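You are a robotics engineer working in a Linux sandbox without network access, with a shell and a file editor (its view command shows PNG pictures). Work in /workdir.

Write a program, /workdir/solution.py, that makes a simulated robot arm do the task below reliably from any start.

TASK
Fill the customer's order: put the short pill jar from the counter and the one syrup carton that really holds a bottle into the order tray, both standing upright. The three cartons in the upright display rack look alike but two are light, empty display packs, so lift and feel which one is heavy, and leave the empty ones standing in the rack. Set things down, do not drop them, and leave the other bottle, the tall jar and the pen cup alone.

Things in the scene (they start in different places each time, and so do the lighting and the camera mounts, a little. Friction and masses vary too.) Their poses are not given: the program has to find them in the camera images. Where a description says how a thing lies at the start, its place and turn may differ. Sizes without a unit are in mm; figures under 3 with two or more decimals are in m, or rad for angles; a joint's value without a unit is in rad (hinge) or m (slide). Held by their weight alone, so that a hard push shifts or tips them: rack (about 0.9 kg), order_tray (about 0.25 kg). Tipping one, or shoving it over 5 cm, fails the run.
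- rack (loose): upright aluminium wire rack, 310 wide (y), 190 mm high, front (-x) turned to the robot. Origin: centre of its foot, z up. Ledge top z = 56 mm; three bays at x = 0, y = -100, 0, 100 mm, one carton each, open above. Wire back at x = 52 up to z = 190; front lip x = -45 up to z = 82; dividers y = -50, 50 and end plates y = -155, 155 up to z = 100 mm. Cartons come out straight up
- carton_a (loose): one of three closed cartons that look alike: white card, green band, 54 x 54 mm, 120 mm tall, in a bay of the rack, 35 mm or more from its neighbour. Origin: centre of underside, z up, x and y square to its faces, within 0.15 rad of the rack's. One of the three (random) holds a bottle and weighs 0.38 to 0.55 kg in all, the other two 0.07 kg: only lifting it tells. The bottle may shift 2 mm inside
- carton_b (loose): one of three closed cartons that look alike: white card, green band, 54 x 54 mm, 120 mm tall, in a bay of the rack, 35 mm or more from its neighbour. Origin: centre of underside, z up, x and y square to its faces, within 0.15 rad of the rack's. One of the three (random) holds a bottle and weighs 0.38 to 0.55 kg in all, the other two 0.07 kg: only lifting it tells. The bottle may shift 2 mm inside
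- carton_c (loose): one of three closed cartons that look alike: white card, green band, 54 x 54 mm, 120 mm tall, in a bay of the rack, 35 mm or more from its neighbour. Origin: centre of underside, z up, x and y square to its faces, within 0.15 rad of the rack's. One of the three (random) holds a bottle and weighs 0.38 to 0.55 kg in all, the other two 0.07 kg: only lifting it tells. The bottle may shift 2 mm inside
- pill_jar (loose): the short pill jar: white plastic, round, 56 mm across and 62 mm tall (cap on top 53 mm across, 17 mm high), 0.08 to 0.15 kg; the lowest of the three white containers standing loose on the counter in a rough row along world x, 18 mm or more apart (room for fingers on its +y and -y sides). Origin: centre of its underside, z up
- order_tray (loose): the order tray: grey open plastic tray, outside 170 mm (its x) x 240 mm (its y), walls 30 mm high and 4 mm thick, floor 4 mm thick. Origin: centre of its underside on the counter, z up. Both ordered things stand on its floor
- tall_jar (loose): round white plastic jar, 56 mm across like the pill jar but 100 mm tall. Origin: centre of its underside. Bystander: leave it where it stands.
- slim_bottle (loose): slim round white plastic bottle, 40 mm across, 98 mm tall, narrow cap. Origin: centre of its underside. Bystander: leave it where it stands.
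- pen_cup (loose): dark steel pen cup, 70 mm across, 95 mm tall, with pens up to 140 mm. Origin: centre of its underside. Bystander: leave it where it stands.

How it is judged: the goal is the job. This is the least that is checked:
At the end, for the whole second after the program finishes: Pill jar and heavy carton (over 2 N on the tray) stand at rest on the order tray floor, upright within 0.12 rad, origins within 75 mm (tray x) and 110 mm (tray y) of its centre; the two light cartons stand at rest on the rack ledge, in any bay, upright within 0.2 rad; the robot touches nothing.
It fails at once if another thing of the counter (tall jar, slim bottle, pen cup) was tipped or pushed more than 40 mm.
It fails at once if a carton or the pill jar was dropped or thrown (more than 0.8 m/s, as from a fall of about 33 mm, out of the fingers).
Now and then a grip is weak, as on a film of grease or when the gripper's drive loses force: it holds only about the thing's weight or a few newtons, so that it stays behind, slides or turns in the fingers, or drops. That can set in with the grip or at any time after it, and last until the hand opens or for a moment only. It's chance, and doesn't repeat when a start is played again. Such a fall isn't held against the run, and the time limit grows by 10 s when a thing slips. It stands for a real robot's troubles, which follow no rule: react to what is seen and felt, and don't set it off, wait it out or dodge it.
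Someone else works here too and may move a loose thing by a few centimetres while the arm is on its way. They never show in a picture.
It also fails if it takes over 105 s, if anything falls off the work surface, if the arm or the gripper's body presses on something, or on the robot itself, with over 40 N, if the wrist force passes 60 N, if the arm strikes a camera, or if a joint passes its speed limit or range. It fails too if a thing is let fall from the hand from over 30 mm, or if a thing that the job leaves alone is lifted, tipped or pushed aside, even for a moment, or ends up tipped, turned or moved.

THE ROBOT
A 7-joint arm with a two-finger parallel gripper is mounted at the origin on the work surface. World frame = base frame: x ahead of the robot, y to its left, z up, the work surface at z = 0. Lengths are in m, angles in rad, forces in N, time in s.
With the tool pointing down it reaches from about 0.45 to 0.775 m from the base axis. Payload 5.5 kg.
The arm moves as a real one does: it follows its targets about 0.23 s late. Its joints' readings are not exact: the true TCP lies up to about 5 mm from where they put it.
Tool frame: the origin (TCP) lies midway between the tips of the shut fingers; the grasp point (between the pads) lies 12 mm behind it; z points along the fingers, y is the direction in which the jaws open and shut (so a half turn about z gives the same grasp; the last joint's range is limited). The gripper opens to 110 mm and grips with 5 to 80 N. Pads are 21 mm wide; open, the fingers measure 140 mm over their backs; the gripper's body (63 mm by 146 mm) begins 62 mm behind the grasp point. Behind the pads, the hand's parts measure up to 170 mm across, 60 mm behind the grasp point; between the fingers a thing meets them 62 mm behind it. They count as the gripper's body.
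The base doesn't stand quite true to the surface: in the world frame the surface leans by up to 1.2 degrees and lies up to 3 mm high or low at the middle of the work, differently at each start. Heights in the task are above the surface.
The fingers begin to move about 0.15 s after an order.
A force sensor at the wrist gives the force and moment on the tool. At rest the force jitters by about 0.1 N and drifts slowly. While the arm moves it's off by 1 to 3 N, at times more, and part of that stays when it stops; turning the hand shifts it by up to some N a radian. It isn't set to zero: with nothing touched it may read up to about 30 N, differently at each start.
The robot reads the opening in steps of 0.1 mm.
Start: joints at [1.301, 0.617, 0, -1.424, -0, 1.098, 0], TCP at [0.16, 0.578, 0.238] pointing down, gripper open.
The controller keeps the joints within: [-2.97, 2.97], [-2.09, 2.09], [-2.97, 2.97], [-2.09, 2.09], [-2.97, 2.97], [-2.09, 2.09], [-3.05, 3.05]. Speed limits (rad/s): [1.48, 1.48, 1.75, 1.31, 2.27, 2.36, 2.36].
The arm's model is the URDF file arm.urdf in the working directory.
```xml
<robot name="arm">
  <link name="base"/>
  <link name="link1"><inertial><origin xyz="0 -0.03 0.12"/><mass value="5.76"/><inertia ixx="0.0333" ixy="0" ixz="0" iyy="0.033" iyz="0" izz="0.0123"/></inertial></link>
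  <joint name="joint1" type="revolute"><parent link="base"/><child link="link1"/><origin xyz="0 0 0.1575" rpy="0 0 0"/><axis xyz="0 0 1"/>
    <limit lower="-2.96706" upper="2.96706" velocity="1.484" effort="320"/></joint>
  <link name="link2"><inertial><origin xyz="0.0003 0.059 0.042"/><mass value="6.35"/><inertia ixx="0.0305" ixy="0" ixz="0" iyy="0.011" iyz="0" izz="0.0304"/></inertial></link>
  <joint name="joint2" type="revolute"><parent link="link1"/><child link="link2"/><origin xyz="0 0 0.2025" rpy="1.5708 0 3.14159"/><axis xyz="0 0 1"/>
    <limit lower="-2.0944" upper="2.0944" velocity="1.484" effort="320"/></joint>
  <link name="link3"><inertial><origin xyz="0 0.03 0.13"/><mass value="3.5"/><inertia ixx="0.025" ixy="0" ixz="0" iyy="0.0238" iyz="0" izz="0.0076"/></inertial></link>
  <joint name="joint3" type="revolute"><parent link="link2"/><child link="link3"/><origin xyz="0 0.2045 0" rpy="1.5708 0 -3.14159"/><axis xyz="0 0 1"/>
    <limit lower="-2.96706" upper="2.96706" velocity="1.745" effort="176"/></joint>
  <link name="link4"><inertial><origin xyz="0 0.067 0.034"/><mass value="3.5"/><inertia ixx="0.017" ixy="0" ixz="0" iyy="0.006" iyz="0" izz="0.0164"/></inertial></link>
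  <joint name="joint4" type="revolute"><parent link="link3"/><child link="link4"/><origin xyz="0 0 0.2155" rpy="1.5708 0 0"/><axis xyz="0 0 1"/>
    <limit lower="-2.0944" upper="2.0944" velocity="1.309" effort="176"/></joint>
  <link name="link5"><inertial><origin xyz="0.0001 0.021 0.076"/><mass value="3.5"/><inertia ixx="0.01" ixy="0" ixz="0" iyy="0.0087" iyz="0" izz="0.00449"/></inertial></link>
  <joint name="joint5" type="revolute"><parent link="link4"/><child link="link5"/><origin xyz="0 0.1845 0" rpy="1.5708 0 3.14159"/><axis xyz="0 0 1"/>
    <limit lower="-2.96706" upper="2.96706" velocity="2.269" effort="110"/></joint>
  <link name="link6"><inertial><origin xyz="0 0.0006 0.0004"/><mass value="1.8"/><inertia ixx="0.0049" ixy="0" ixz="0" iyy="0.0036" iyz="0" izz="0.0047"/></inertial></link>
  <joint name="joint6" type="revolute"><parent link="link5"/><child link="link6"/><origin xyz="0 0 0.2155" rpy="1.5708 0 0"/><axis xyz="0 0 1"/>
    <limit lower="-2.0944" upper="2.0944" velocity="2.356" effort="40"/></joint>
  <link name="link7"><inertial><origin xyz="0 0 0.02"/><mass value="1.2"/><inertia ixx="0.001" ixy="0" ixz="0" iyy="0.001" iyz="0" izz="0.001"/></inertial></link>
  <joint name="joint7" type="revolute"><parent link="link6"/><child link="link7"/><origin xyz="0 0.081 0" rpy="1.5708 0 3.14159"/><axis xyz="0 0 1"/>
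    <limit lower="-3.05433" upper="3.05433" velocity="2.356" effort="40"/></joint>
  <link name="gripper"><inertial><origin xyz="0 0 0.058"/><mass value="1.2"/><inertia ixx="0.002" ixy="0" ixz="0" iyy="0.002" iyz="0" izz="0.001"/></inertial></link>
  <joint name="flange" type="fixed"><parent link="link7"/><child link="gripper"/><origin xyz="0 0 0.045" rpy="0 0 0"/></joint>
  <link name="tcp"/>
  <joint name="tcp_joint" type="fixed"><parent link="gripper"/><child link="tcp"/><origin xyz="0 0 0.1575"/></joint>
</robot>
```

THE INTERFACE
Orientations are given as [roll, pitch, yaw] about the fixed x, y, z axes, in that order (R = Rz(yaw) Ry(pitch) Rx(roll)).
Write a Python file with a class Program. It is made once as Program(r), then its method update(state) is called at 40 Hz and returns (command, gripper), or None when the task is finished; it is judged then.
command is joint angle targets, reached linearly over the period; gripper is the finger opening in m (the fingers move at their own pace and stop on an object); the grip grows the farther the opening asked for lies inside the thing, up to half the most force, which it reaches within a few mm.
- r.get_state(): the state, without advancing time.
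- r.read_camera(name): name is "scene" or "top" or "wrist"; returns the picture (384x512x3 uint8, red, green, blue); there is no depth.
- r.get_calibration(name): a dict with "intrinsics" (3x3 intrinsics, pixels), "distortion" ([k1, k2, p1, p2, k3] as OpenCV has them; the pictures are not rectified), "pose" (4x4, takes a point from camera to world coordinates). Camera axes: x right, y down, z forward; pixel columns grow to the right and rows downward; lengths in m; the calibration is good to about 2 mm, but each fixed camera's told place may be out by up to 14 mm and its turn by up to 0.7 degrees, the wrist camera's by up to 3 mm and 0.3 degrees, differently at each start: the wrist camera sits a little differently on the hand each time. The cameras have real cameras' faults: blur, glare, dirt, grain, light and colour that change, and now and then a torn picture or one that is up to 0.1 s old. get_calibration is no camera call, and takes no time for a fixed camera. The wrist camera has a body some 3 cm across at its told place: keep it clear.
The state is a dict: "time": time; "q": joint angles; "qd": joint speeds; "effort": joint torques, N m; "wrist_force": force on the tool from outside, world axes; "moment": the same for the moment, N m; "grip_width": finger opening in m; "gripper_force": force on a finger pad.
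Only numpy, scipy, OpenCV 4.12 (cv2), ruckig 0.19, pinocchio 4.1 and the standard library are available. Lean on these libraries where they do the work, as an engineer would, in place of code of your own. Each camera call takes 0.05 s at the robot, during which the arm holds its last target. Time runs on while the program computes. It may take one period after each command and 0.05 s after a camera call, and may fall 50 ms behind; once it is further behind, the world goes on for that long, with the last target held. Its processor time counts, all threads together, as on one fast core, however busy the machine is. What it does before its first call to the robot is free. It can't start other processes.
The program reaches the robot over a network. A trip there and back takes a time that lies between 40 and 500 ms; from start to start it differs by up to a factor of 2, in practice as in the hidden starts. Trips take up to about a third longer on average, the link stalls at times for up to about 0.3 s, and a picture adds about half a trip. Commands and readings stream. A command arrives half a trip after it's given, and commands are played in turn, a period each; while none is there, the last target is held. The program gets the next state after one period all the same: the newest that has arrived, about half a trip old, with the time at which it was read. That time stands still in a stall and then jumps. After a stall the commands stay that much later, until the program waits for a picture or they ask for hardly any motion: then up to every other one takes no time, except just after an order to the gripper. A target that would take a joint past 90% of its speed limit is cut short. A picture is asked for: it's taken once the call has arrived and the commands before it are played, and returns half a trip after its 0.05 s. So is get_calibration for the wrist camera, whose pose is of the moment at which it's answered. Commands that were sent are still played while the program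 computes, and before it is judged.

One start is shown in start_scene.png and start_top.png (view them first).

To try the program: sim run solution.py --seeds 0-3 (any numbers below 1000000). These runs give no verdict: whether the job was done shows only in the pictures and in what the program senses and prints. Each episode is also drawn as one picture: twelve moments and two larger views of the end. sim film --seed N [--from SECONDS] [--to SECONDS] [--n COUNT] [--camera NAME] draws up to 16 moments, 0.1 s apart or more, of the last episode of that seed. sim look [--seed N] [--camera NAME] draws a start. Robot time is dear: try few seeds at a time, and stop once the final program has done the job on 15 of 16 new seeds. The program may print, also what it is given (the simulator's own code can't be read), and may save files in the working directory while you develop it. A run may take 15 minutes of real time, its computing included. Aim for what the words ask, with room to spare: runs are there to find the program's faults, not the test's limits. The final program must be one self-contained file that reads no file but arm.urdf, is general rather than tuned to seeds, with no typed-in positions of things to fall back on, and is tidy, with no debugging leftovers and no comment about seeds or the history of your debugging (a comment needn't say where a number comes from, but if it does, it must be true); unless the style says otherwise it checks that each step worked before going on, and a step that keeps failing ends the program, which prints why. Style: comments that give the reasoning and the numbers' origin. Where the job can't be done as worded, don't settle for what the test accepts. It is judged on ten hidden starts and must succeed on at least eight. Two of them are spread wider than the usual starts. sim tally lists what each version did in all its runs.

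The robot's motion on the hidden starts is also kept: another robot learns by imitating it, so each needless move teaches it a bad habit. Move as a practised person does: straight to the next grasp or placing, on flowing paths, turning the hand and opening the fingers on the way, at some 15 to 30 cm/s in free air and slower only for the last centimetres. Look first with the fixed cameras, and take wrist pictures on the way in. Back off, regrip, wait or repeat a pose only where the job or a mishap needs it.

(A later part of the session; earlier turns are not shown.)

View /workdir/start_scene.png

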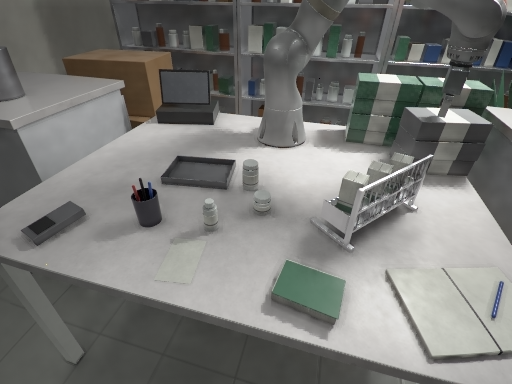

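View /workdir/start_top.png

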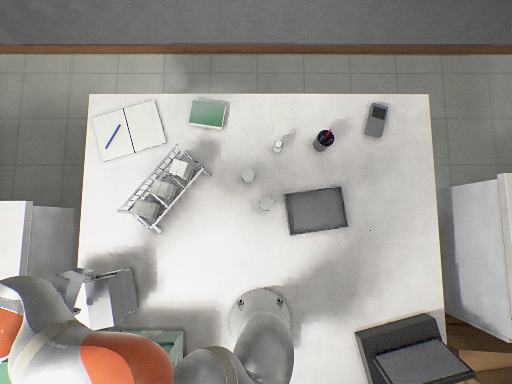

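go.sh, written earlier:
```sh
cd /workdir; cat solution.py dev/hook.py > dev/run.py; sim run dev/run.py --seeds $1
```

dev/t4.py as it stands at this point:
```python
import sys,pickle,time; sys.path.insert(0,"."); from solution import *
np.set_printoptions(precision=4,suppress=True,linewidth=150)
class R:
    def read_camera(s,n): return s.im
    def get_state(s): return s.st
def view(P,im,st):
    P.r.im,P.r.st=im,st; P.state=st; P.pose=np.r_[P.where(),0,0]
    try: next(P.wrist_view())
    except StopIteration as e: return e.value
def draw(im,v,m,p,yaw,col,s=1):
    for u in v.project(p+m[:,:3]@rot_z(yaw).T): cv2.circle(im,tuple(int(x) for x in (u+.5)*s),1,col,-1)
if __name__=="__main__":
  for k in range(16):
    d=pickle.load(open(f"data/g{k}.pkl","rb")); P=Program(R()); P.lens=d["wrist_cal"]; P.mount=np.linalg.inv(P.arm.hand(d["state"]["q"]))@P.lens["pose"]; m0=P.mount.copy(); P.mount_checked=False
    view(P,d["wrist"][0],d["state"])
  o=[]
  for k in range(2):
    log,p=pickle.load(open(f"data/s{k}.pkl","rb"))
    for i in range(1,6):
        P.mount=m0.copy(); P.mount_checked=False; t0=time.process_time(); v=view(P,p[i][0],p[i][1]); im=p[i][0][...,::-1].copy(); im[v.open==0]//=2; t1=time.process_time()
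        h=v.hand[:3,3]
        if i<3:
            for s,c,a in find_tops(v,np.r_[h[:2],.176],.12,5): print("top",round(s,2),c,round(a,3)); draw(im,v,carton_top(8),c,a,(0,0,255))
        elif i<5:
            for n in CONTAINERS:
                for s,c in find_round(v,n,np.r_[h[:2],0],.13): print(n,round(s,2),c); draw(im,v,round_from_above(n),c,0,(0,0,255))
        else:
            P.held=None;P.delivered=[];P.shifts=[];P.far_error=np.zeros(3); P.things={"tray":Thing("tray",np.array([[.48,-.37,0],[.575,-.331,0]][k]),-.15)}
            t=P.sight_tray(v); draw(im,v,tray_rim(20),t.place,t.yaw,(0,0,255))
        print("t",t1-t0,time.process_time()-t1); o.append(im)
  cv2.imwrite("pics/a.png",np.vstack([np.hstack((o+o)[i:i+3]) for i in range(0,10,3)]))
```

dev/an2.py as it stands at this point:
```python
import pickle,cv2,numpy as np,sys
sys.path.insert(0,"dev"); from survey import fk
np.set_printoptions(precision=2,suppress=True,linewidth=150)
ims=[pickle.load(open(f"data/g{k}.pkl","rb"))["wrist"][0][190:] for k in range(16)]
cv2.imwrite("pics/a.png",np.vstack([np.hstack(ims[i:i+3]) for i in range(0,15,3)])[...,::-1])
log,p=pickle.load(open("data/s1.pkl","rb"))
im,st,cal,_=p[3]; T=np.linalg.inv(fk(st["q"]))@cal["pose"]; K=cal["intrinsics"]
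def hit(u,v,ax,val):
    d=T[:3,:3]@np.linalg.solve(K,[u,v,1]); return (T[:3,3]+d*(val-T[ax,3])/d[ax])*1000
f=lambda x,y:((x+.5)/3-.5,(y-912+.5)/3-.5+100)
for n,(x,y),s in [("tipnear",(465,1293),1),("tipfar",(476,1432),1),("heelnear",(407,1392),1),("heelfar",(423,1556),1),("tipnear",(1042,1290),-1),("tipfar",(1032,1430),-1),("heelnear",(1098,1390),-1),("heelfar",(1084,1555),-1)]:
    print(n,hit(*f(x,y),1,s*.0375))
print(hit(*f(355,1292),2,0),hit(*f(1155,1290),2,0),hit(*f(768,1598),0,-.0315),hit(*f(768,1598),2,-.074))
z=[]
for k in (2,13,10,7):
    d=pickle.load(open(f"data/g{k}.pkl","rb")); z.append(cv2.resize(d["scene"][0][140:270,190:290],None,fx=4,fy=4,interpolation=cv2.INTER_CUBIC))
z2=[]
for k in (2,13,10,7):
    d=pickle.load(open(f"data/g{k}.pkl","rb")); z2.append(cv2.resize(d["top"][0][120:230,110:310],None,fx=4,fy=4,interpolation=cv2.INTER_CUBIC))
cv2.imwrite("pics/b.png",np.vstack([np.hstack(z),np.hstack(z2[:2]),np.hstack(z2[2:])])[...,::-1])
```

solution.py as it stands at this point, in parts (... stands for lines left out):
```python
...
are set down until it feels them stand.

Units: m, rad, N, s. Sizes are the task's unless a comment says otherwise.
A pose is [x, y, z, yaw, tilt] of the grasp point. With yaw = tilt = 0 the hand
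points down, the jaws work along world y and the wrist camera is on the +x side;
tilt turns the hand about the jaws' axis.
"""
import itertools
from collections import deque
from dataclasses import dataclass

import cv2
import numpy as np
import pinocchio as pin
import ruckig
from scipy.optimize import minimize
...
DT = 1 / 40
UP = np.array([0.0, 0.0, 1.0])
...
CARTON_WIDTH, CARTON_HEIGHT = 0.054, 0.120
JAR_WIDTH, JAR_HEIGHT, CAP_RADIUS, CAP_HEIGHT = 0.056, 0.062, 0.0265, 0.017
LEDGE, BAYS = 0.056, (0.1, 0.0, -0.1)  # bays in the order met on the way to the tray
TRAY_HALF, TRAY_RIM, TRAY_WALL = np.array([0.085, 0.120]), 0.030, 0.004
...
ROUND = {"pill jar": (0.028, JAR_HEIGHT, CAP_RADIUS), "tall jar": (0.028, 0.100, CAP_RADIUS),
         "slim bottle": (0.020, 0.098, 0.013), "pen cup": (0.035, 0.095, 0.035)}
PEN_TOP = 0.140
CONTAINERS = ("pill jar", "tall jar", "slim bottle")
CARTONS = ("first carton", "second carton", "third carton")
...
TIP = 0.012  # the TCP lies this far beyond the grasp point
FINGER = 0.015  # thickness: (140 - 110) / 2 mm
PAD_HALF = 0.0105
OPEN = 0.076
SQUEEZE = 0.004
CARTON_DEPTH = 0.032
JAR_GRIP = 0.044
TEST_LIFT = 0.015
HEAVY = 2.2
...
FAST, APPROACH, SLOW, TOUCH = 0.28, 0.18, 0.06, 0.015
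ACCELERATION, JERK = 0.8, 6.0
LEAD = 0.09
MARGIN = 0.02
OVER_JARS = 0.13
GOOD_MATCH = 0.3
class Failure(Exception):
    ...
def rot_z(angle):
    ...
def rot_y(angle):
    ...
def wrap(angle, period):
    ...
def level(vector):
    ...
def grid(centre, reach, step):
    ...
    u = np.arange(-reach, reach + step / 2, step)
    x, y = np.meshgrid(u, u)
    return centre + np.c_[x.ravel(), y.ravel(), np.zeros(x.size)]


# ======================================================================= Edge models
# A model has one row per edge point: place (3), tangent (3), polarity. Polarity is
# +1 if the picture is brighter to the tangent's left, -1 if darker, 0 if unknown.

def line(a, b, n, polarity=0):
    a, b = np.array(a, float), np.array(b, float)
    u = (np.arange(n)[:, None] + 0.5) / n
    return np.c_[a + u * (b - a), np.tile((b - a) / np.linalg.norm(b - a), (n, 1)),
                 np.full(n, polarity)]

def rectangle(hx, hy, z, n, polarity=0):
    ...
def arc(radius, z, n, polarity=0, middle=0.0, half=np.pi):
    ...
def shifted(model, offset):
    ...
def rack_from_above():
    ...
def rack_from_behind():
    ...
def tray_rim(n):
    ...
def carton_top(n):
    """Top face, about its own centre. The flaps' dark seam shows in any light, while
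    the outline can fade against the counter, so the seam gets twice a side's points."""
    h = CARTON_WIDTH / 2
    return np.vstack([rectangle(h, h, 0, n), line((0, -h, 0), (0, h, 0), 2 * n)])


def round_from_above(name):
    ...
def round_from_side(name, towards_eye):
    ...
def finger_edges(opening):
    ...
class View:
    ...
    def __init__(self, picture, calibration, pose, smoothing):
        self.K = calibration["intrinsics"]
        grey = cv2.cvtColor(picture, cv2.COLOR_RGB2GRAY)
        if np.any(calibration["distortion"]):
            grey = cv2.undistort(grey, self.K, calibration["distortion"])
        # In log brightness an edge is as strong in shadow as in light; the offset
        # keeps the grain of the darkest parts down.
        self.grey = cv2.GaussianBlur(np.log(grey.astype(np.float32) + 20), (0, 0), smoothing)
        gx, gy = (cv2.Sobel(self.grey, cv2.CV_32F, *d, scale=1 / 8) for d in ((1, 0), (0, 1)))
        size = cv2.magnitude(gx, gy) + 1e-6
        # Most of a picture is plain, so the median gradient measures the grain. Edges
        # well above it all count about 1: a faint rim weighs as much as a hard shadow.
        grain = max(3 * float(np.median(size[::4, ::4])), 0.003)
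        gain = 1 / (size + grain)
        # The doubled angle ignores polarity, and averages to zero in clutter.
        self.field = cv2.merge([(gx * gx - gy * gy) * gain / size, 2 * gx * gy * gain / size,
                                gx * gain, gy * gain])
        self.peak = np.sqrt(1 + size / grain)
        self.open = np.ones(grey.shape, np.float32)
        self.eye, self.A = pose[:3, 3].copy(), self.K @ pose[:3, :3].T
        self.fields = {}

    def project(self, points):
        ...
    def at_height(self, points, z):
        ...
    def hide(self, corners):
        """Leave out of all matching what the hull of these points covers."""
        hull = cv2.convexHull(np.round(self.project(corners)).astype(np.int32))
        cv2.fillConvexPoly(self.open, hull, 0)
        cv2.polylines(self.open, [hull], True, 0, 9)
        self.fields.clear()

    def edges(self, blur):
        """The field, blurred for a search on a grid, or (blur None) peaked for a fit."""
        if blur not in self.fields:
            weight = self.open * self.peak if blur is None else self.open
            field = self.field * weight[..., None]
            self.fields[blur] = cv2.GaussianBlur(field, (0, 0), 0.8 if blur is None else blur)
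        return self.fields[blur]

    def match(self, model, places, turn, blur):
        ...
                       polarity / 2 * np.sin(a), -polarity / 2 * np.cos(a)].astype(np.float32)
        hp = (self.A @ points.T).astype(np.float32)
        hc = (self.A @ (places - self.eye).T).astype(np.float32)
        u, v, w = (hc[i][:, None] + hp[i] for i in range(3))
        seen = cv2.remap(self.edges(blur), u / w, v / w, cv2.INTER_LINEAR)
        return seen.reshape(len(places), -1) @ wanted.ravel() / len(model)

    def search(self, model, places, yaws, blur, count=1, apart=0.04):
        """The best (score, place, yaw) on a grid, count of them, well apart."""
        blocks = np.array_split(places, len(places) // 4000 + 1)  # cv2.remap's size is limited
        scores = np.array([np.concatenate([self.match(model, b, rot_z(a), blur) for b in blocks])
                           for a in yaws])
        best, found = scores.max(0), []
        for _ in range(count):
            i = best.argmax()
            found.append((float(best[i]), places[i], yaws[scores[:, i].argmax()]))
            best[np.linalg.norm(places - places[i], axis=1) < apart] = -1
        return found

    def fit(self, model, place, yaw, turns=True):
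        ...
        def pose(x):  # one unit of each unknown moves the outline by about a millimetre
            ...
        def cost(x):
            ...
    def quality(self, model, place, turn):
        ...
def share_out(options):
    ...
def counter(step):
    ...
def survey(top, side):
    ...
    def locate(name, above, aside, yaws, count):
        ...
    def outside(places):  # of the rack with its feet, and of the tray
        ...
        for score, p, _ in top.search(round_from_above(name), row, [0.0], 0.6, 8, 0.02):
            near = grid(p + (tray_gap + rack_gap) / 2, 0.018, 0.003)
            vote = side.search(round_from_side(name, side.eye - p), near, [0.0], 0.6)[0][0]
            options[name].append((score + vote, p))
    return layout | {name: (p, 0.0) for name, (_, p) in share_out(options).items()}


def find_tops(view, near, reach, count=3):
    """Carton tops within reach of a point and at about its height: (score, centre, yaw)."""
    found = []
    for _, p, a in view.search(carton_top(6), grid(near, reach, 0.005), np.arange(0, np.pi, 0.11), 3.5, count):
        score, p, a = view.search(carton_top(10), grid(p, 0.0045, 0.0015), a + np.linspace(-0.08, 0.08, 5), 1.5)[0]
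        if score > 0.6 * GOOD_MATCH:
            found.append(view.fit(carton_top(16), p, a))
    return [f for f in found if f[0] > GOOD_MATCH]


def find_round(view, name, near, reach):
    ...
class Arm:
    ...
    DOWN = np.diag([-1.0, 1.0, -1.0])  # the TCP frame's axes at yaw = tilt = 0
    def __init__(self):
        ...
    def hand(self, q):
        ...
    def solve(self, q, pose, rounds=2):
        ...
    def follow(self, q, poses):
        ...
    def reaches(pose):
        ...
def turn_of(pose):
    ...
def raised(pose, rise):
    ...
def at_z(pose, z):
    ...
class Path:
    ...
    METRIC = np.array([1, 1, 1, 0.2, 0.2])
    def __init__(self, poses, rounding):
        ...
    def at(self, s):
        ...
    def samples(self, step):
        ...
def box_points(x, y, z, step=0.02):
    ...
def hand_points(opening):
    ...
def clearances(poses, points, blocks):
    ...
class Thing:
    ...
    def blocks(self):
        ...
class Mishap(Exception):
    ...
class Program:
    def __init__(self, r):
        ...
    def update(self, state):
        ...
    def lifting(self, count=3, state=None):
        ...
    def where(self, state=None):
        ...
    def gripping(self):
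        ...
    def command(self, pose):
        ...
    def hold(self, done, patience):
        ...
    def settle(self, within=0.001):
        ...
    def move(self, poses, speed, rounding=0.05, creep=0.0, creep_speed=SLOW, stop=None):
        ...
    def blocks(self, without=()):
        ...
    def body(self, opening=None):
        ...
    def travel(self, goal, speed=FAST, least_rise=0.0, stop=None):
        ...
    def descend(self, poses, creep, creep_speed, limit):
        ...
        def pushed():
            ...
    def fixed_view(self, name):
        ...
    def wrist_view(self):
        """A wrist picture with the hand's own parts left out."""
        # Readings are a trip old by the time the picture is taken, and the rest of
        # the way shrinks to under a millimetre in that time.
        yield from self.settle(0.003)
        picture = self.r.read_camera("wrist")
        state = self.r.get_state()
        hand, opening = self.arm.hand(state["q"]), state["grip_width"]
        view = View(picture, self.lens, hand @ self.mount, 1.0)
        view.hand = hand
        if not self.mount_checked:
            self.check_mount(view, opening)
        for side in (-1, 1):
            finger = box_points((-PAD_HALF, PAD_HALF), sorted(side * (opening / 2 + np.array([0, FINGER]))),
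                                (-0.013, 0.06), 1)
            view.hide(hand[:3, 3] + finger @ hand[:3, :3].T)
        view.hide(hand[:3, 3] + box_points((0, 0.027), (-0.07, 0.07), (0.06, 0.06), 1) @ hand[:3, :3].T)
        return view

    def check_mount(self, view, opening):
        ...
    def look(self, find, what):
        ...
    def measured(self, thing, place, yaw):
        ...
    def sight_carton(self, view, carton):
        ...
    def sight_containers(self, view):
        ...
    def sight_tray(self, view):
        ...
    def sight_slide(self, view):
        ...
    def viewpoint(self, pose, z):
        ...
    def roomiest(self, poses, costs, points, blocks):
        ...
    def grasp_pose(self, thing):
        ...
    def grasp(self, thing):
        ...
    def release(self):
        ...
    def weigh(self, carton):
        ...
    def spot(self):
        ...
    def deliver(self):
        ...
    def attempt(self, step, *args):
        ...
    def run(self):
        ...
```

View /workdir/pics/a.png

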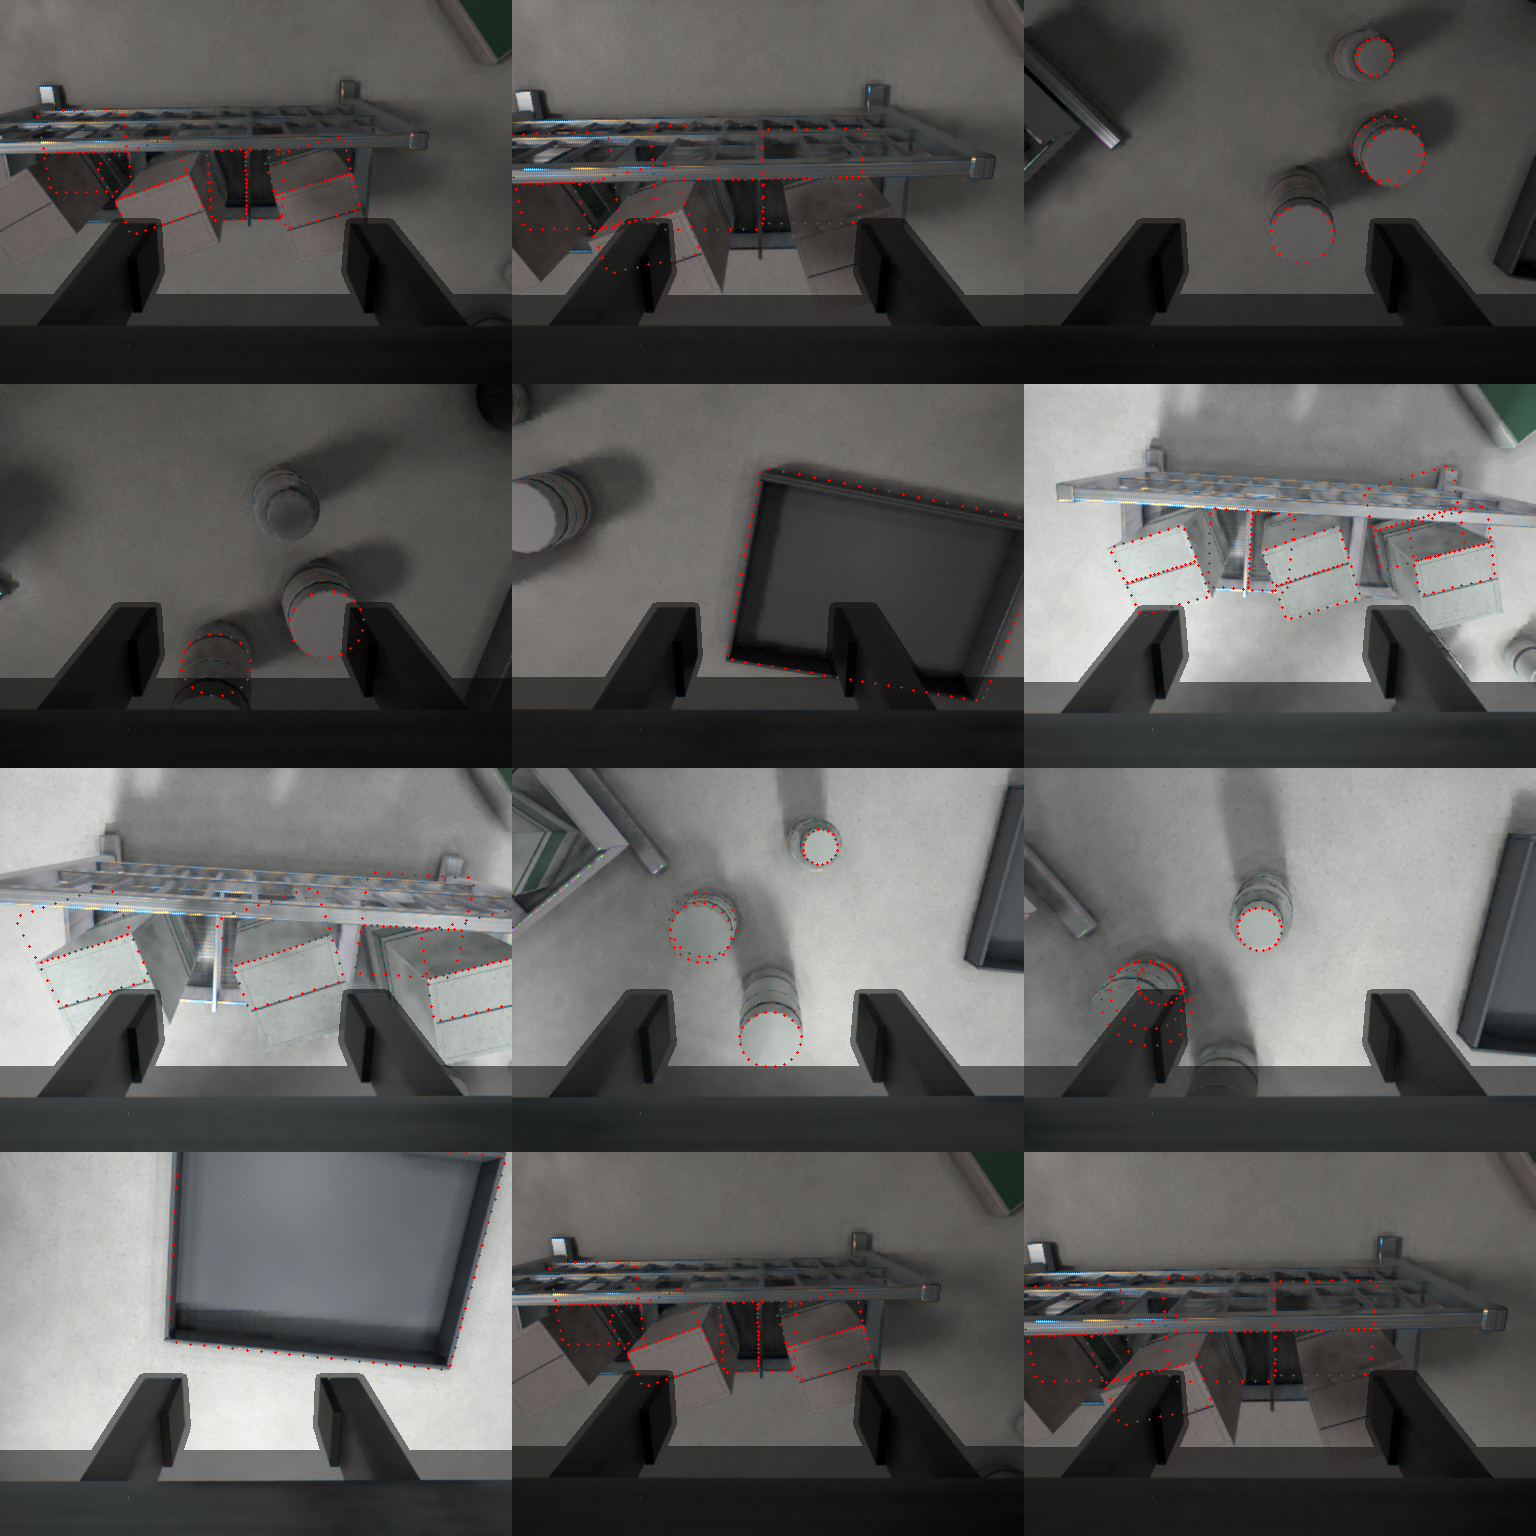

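```bash
cd /workdir; python3 - <<'E'
s=open("solution.py").read()
s=s.replace("""# +1 if the picture is brighter to the tangent's left, -1 if darker, 0 if unknown.
""","""# +1 if the picture is brighter to the tangent's left, -1 if darker, 0 if unknown,
# and GROOVE for a thin dark line.
GROOVE = 2

""")
s=s.replace("line((0, -h, 0), (0, h, 0), 2 * n)])","line((0, -h, 0), (0, h, 0), 2 * n, GROOVE)])")
a=s.index("    def edges(self, blur):"); b=s.index("    def search(self")
s=s[:a]+'''    @functools.cached_property
    def grooves(self):
        """Like field, for thin dark lines: brightness curves upward across them. It does
        so at the foot of a step too, but there it also has a slope."""
        xx, yy, xy = (cv2.Sobel(self.grey, cv2.CV_32F, *d, scale=1 / 4) for d in ((2, 0), (0, 2), (1, 1)))
        split = cv2.magnitude(xx - yy, 2 * xy) + 1e-6
        depth = np.maximum((xx + yy + split) / 2 - self.slope, 0)
        gain = 2.5 * depth / (depth + self.grain) / split  # a groove is a pixel or two wide
        return cv2.merge([(xx - yy) * gain, 2 * xy * gain])

    def layer(self, groove, blur):
        """A field, blurred for a search on a grid, or (blur None) peaked for a fit."""
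        if (groove, blur) not in self.layers:
            weight = self.open if blur else self.open * np.sqrt(1 + self.slope / self.grain)
            field = (self.grooves if groove else self.field) * weight[..., None]
            self.layers[groove, blur] = cv2.GaussianBlur(field, (0, 0), blur or 0.8)
        return self.layers[groove, blur]

    def match(self, model, places, turn, blur):
        """Mean agreement (about 1 at best) of the turned model with the picture, at each place."""
        places = np.atleast_2d(places)
        points, polarity = model[:, :3] @ turn.T, model[:, 6]
        middle = places.mean(0) + points
        along = self.project(middle + 1e-3 * model[:, 3:6] @ turn.T) - self.project(middle)
        a = np.arctan2(along[:, 1], along[:, 0])
        plain = np.where(np.abs(polarity) == 1, 0.5, 1.0)
        wanted = np.array([-plain * np.cos(2 * a), -plain * np.sin(2 * a),
                           polarity / 2 * np.sin(a), -polarity / 2 * np.cos(a)], np.float32).T
        hp = (self.A @ points.T).astype(np.float32)
        hc = (self.A @ (places - self.eye).T).astype(np.float32)
        total = 0
        for groove in (False, True):
            rows = (polarity == GROOVE) == groove
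            if rows.any():
                u, v, w = (hc[i][:, None] + hp[i, rows] for i in range(3))
                seen = cv2.remap(self.layer(groove, blur), u / w, v / w, cv2.INTER_LINEAR)
                total = total + seen.reshape(len(places), -1) @ wanted[rows, :seen.shape[2]].ravel()
        return total / len(model)

'''+s[b:]
s=s.replace("        self.peak = np.sqrt(1 + size / grain)\n","        self.slope, self.grain = size, grain\n").replace("self.fields","self.layers").replace("import itertools","import functools\nimport itertools")
s=s.replace("(0, 0.027), (-0.07","(0, 0.022), (-0.07")
open("solution.py","w").write(s)
E
python3 dev/t4.py | grep -v mount; cat > dev/t5.py <<'E'
import sys; sys.path.insert(0,"dev"); from t4 import *
d=pickle.load(open(f"data/g0.pkl","rb")); P=Program(R()); P.lens=d["wrist_cal"]; m0=np.linalg.inv(P.arm.hand(d["state"]["q"]))@P.lens["pose"]
o=[]
for k in range(2):
    log,p=pickle.load(open(f"data/s{k}.pkl","rb")); P.mount=m0.copy(); P.mount_checked=False
    v=view(P,p[5][0],p[5][1]); im=cv2.resize(cv2.normalize(p[5][0],None,0,255,cv2.NORM_MINMAX),None,fx=4,fy=4,interpolation=cv2.INTER_CUBIC)
    draw(im,v,finger_edges(p[5][1]["grip_width"]),v.hand[:3,3],np.arctan2(v.hand[1,0],v.hand[0,0]),(0,0,255),4); o.append(im[850:1400,300:1750])
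cv2.imwrite("pics/b.png",np.vstack(o))
E
python3 dev/t5.py
```

View /workdir/pics/a.png

View /workdir/pics/b.png

```text
top 0.4 [0.595  0.2571 0.1693] 0.992
top 0.72 [0.5145 0.3208 0.1826] 1.054
top 0.33 [0.5545 0.3048 0.1415] 2.666
t 0.019480385000000044 0.1220839629999999
top 0.7 [0.5145 0.321  0.1819] 1.054
top 0.4 [0.5395 0.4044 0.174 ] 0.733
t 0.03190127500000006 0.14674116199999987
pill jar 0.65 [ 0.5659 -0.1037 -0.011 ]
tall jar 0.51 [ 0.5076 -0.0207 -0.0146]
tall jar 0.36 [ 0.5811 -0.0878 -0.017 ]
slim bottle 0.62 [ 0.6515 -0.0708 -0.0078]
t 0.019055494999999922 0.230730989
pill jar 0.64 [ 0.5642 -0.1031 -0.0108]
tall jar 0.55 [ 0.5174 -0.0214 -0.0139]
t 0.07520881700000004 0.29576126800000013
tray [(0.68, array([ 0.0169, -0.0089, -0.0015]), np.float64(-0.036)), (0.65, array([ 0.005 , -0.0101, -0.0201]), np.float64(-0.033))] [ 0.4969 -0.3789 -0.0015]
t 0.08018149999999968 0.252268323
top 0.69 [0.5847 0.2723 0.177 ] 1.033
top 0.72 [0.6434 0.1892 0.1782] 0.963
top 0.72 [0.5191 0.3518 0.1771] 1.008
top 0.42 [0.5728 0.3139 0.1805] 2.211
top 0.32 [0.6525 0.2311 0.1408] 0.976
t 0.08031297299999984 0.31604417100000015
top 0.83 [0.6432 0.1894 0.1781] 0.968
top 0.77 [0.5192 0.3519 0.1777] 1.011
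top 0.31 [0.6005 0.2974 0.1809] 1.026
t 0.02271390800000006 0.14860921500000002
pill jar 0.4 [0.5637 0.0549 0.0023]
tall jar 0.49 [ 0.4777 -0.005  -0.0053]
tall jar 0.31 [ 0.5776  0.0489 -0.0115]
slim bottle 0.71 [ 0.6373 -0.0425 -0.0151]
t 0.017617593999999848 0.23978167200000033
pill jar 0.59 [ 0.4959 -0.0091 -0.0165]
pill jar 0.38 [ 0.5763  0.0421 -0.0104]
tall jar 0.3 [0.592  0.0257 0.0006]
slim bottle 0.57 [ 0.6338 -0.0402 -0.0139]
slim bottle 0.39 [0.605  0.0173 0.0008]
t 0.06381027099999992 0.23904799499999996
tray [(0.86, array([ 0.0132, -0.0069, -0.0013]), np.float64(0.044)), (0.86, array([ 0.0132, -0.0069, -0.0014]), np.float64(0.045))] [ 0.5882 -0.3379 -0.0013]
t 0.06203620699999979 0.28365053100000015
mount [-2.7971  0.4     1.8045] 0.3067907392978668
mount [-1.1959 -0.2     2.6019] 0.5393270254135132
```

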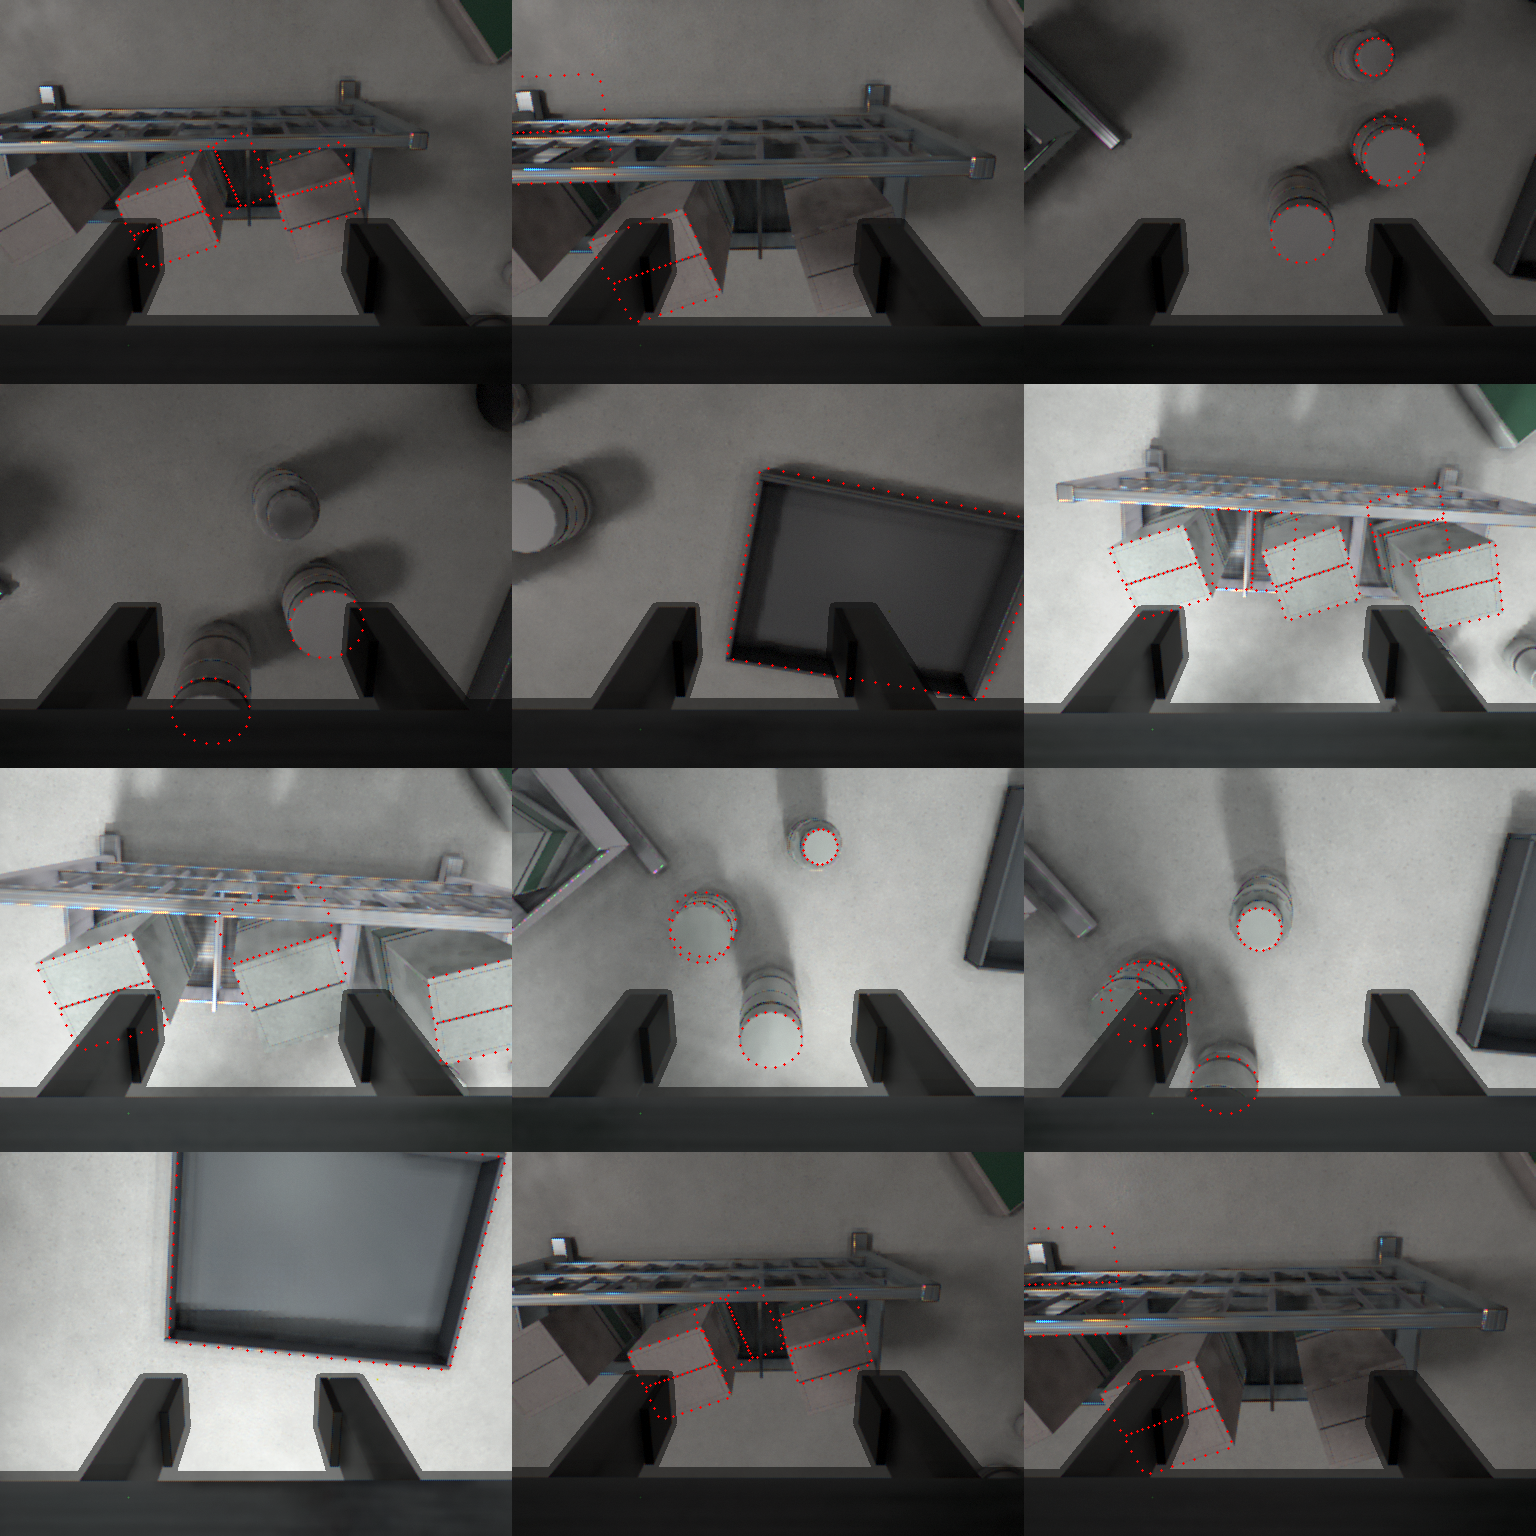

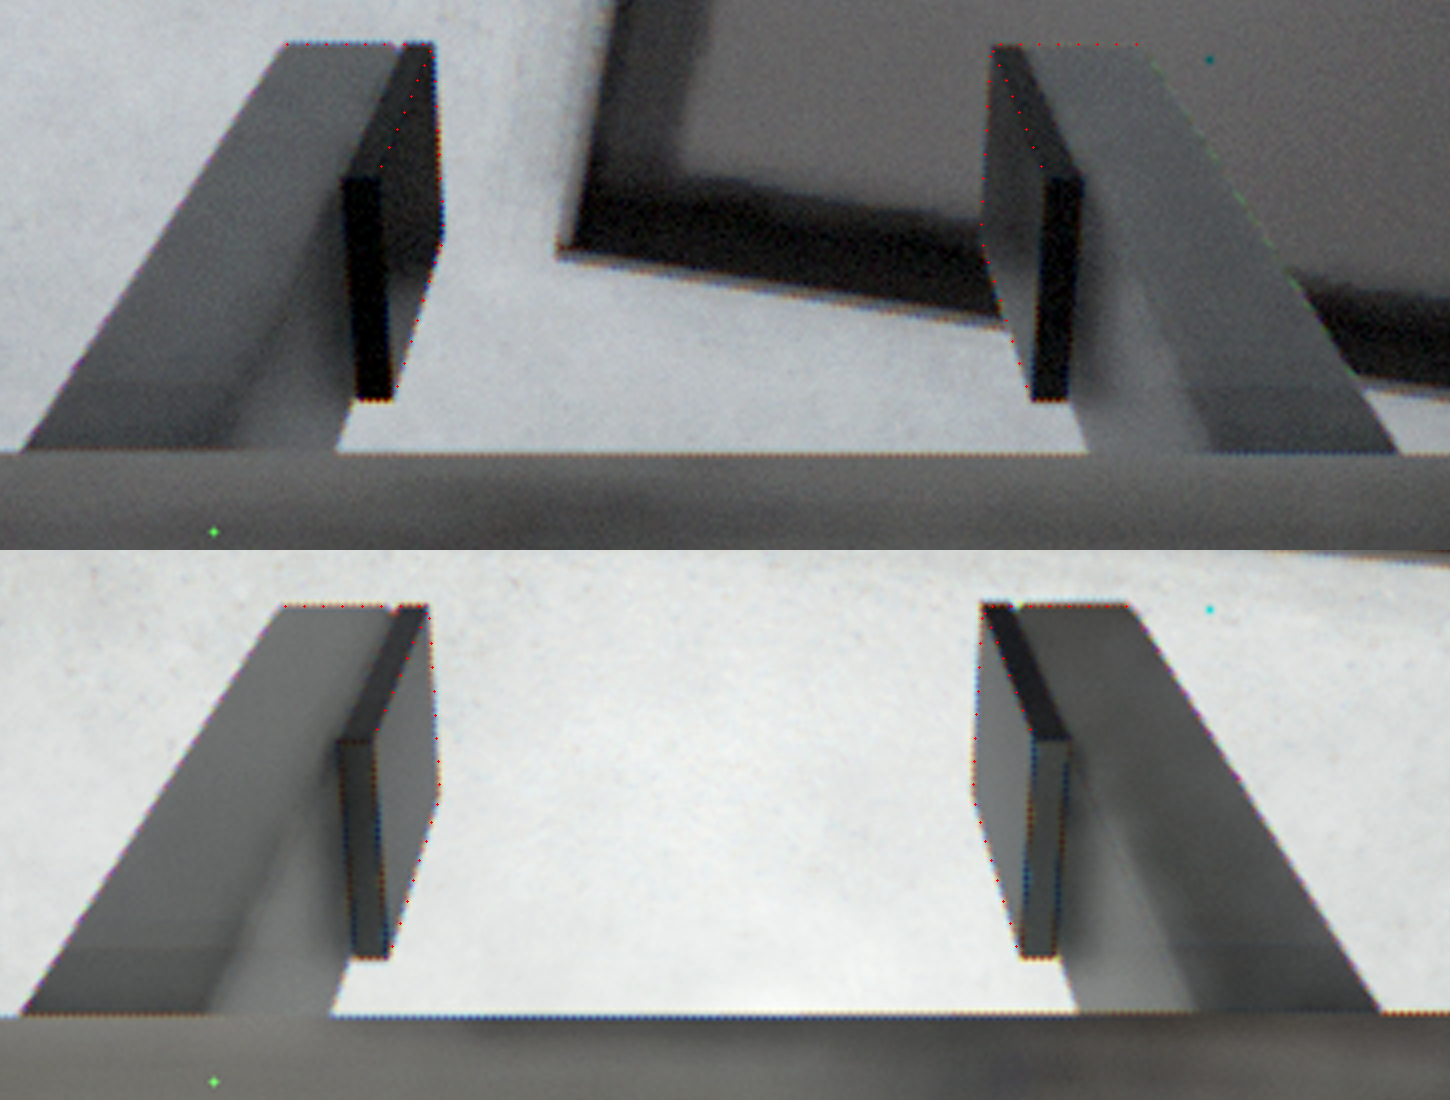

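```bash
cd /workdir; python3 - <<'E'
s=open("solution.py").read()
a=s.index('        """Like field, for thin'); b=s.index("        return cv2.merge([(xx - yy)")
s=s[:a]+'''        """Like field, for thin dark lines. Black-hat filtering answers to those but not
        to steps, and the brightness curves most across them."""
        xx, yy, xy = (cv2.Sobel(self.grey, cv2.CV_32F, *d) for d in ((2, 0), (0, 2), (1, 1)))
        depth = cv2.morphologyEx(self.grey, cv2.MORPH_BLACKHAT, np.ones((5, 5), np.uint8))
        depth = np.where(xx + yy > 0, depth, 0)
        gain = 1.5 * depth / (depth + 3 * self.grain) / (cv2.magnitude(xx - yy, 2 * xy) + 1e-6)
'''+s[b:]
s=s.replace("def find_tops(view, near, reach, count=3):","def find_tops(view, near, reach, count=5):")
s=s.replace("np.arange(0, np.pi, 0.11), 3.5, count):","np.arange(0, np.pi, 0.11), 3.5, count, 0.02):")
s=s.replace("        if score > 0.6 * GOOD_MATCH:\n","        if score > 0.3:\n").replace("if f[0] > GOOD_MATCH]","if f[0] > 0.5]")
s=s.replace("        for _, p, a in view.search(carton_top(6)","        XX")
open("solution.py","w").write(s)
E
sed -i 's/,.12,5)/,.12,8)/' dev/t4.py; python3 dev/t4.py | grep -E "^top|^t "; bash dev/go.sh 4-5
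```

```text
top 0.66 [0.5143 0.3208 0.1818] 1.055
top 0.57 [0.5833 0.2399 0.1781] 1.006
t 0.017656413999999954 0.08462675499999994
t 0.01968564500000003 0.060959237000000055
t 0.013913931000000046 0.20210977500000005
t 0.08151384499999992 0.26786356499999986
t 0.07698198900000008 0.22538114100000017
top 0.64 [0.5848 0.2725 0.1776] 1.032
top 0.65 [0.5191 0.3518 0.1772] 1.007
top 0.66 [0.6434 0.189  0.1781] 0.967
t 0.06520805999999979 0.296366398
top 0.75 [0.6431 0.1894 0.1781] 0.964
top 0.7 [0.5194 0.3519 0.1782] 1.011
top 0.58 [0.5848 0.2725 0.1778] 1.037
t 0.019689464999999906 0.10236504899999987
t 0.017200552999999896 0.2228536000000001
t 0.06092777799999993 0.24034083500000003
t 0.06322763800000031 0.2567964159999998
seed 4: ran (24.62 s, 0.43 s of it while the program computed)
  peaks (forces smoothed over 0.04 s; joint_speed as a share of its limit): {'wrist_N': 2.5, 'joint_speed': 0.33}
  printed:
    3.24 mount [-1.5023 -0.2514  2.    ] 0.40022969245910645
    3.24 tops [(0.64, ([0.0073, 0.0065, 0.0019]), (0.0))]
    5.67 closed 0.053792999999999994 39.94851529598236 15
    6.30 slide [ 0.002  0.    -0.04 ] 0.28
    6.72 first carton: 0.9 N
    7.86 Trying again: the first carton slid in the fingers.
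    8.73 tops [(0.67, ([-0.0072,  0.004 ,  0.0001]), (0.01))]
    10.96 closed 0.053792999999999994 39.94174003601074 15
    11.57 slide [ 0.      0.0007 -0.045 ] 0.26
    12.03 first carton: 0.9 N
    13.23 Trying again: the first carton slid in the fingers.
    14.08 tops [(0.64, ([-0.0074,  0.0046,  0.0002]), (0.02))]
    16.32 closed 0.053792999999999994 39.92078125476837 12
    17.02 slide [ 0.     0.    -0.045] 0.31
    17.43 first carton: 0.9 N
    18.61 Trying again: the first carton slid in the fingers.
    19.46 tops [(0.67, ([0.002 , 0.0017, 0.0002]), (-0.06))]
    21.68 closed 0.053792999999999994 39.95330035686493 16
    22.34 slide [ 0.      0.0015 -0.045 ] 0.2
    22.34 slide [ 0.      0.0015 -0.045 ] 0.2
    22.34 slide [ 0.      0.0015 -0.045 ] 0.2
    22.34 Trying again: the wrist camera does not show the carton in the hand.
    22.34 Stopped: it keeps going wrong.
    22.34 log 1
seed 5: ran (22.82 s, 0.44 s of it while the program computed)
  peaks (forces smoothed over 0.04 s; joint_speed as a share of its limit): {'wrist_N': 2.99, 'joint_speed': 0.33}
  printed:
    2.83 mount [-2.9306  0.3628  1.6   ] 0.3724645972251892
    2.83 tops [(0.78, ([-0.0042,  0.0056,  0.007 ]), (-0.0))]
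    4.97 closed 0.053792999999999994 39.95788514614105 12
    5.54 slide [ 0.002   0.0023 -0.041 ] 0.26
    5.92 first carton: 1.0 N
    6.97 Trying again: the first carton slid in the fingers.
    7.80 tops [(0.77, ([-0.0071,  0.0034, -0.0001]), (0.0))]
    9.87 closed 0.053792999999999994 39.96763050556183 13
    10.47 slide [ 0.002  -0.0015 -0.041 ] 0.28
    10.84 first carton: 1.0 N
    11.90 Trying again: the first carton slid in the fingers.
    12.73 tops [(0.74, ([-0.0052,  0.0017,  0.0002]), (-0.04))]
    14.80 closed 0.053792999999999994 39.94994580745697 13
    15.38 slide [ 0.002   0.0015 -0.041 ] 0.19
    15.38 slide [ 0.002   0.0015 -0.041 ] 0.2
    15.38 slide [ 0.002  0.003 -0.041] 0.17
    15.38 Trying again: the wrist camera does not show the carton in the hand.
    17.02 tops [(0.73, ([-0.0024, -0.0019, -0.0002]), (-0.1))]
    19.12 closed 0.053792999999999994 39.93152976036072 13
    19.71 slide [ 0.002   0.0015 -0.041 ] 0.18
    19.71 slide [ 0.002  -0.0007 -0.041 ] 0.21
    20.32 first carton: 0.8 N
    21.40 Trying again: the first carton slid in the fingers.
    21.40 Stopped: it keeps going wrong.
    21.40 log 0
seed 4 drawn, picture: /workdir/pics/film_20_4.png
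seed 5 drawn, picture: /workdir/pics/film_20_5.png
2 run
```

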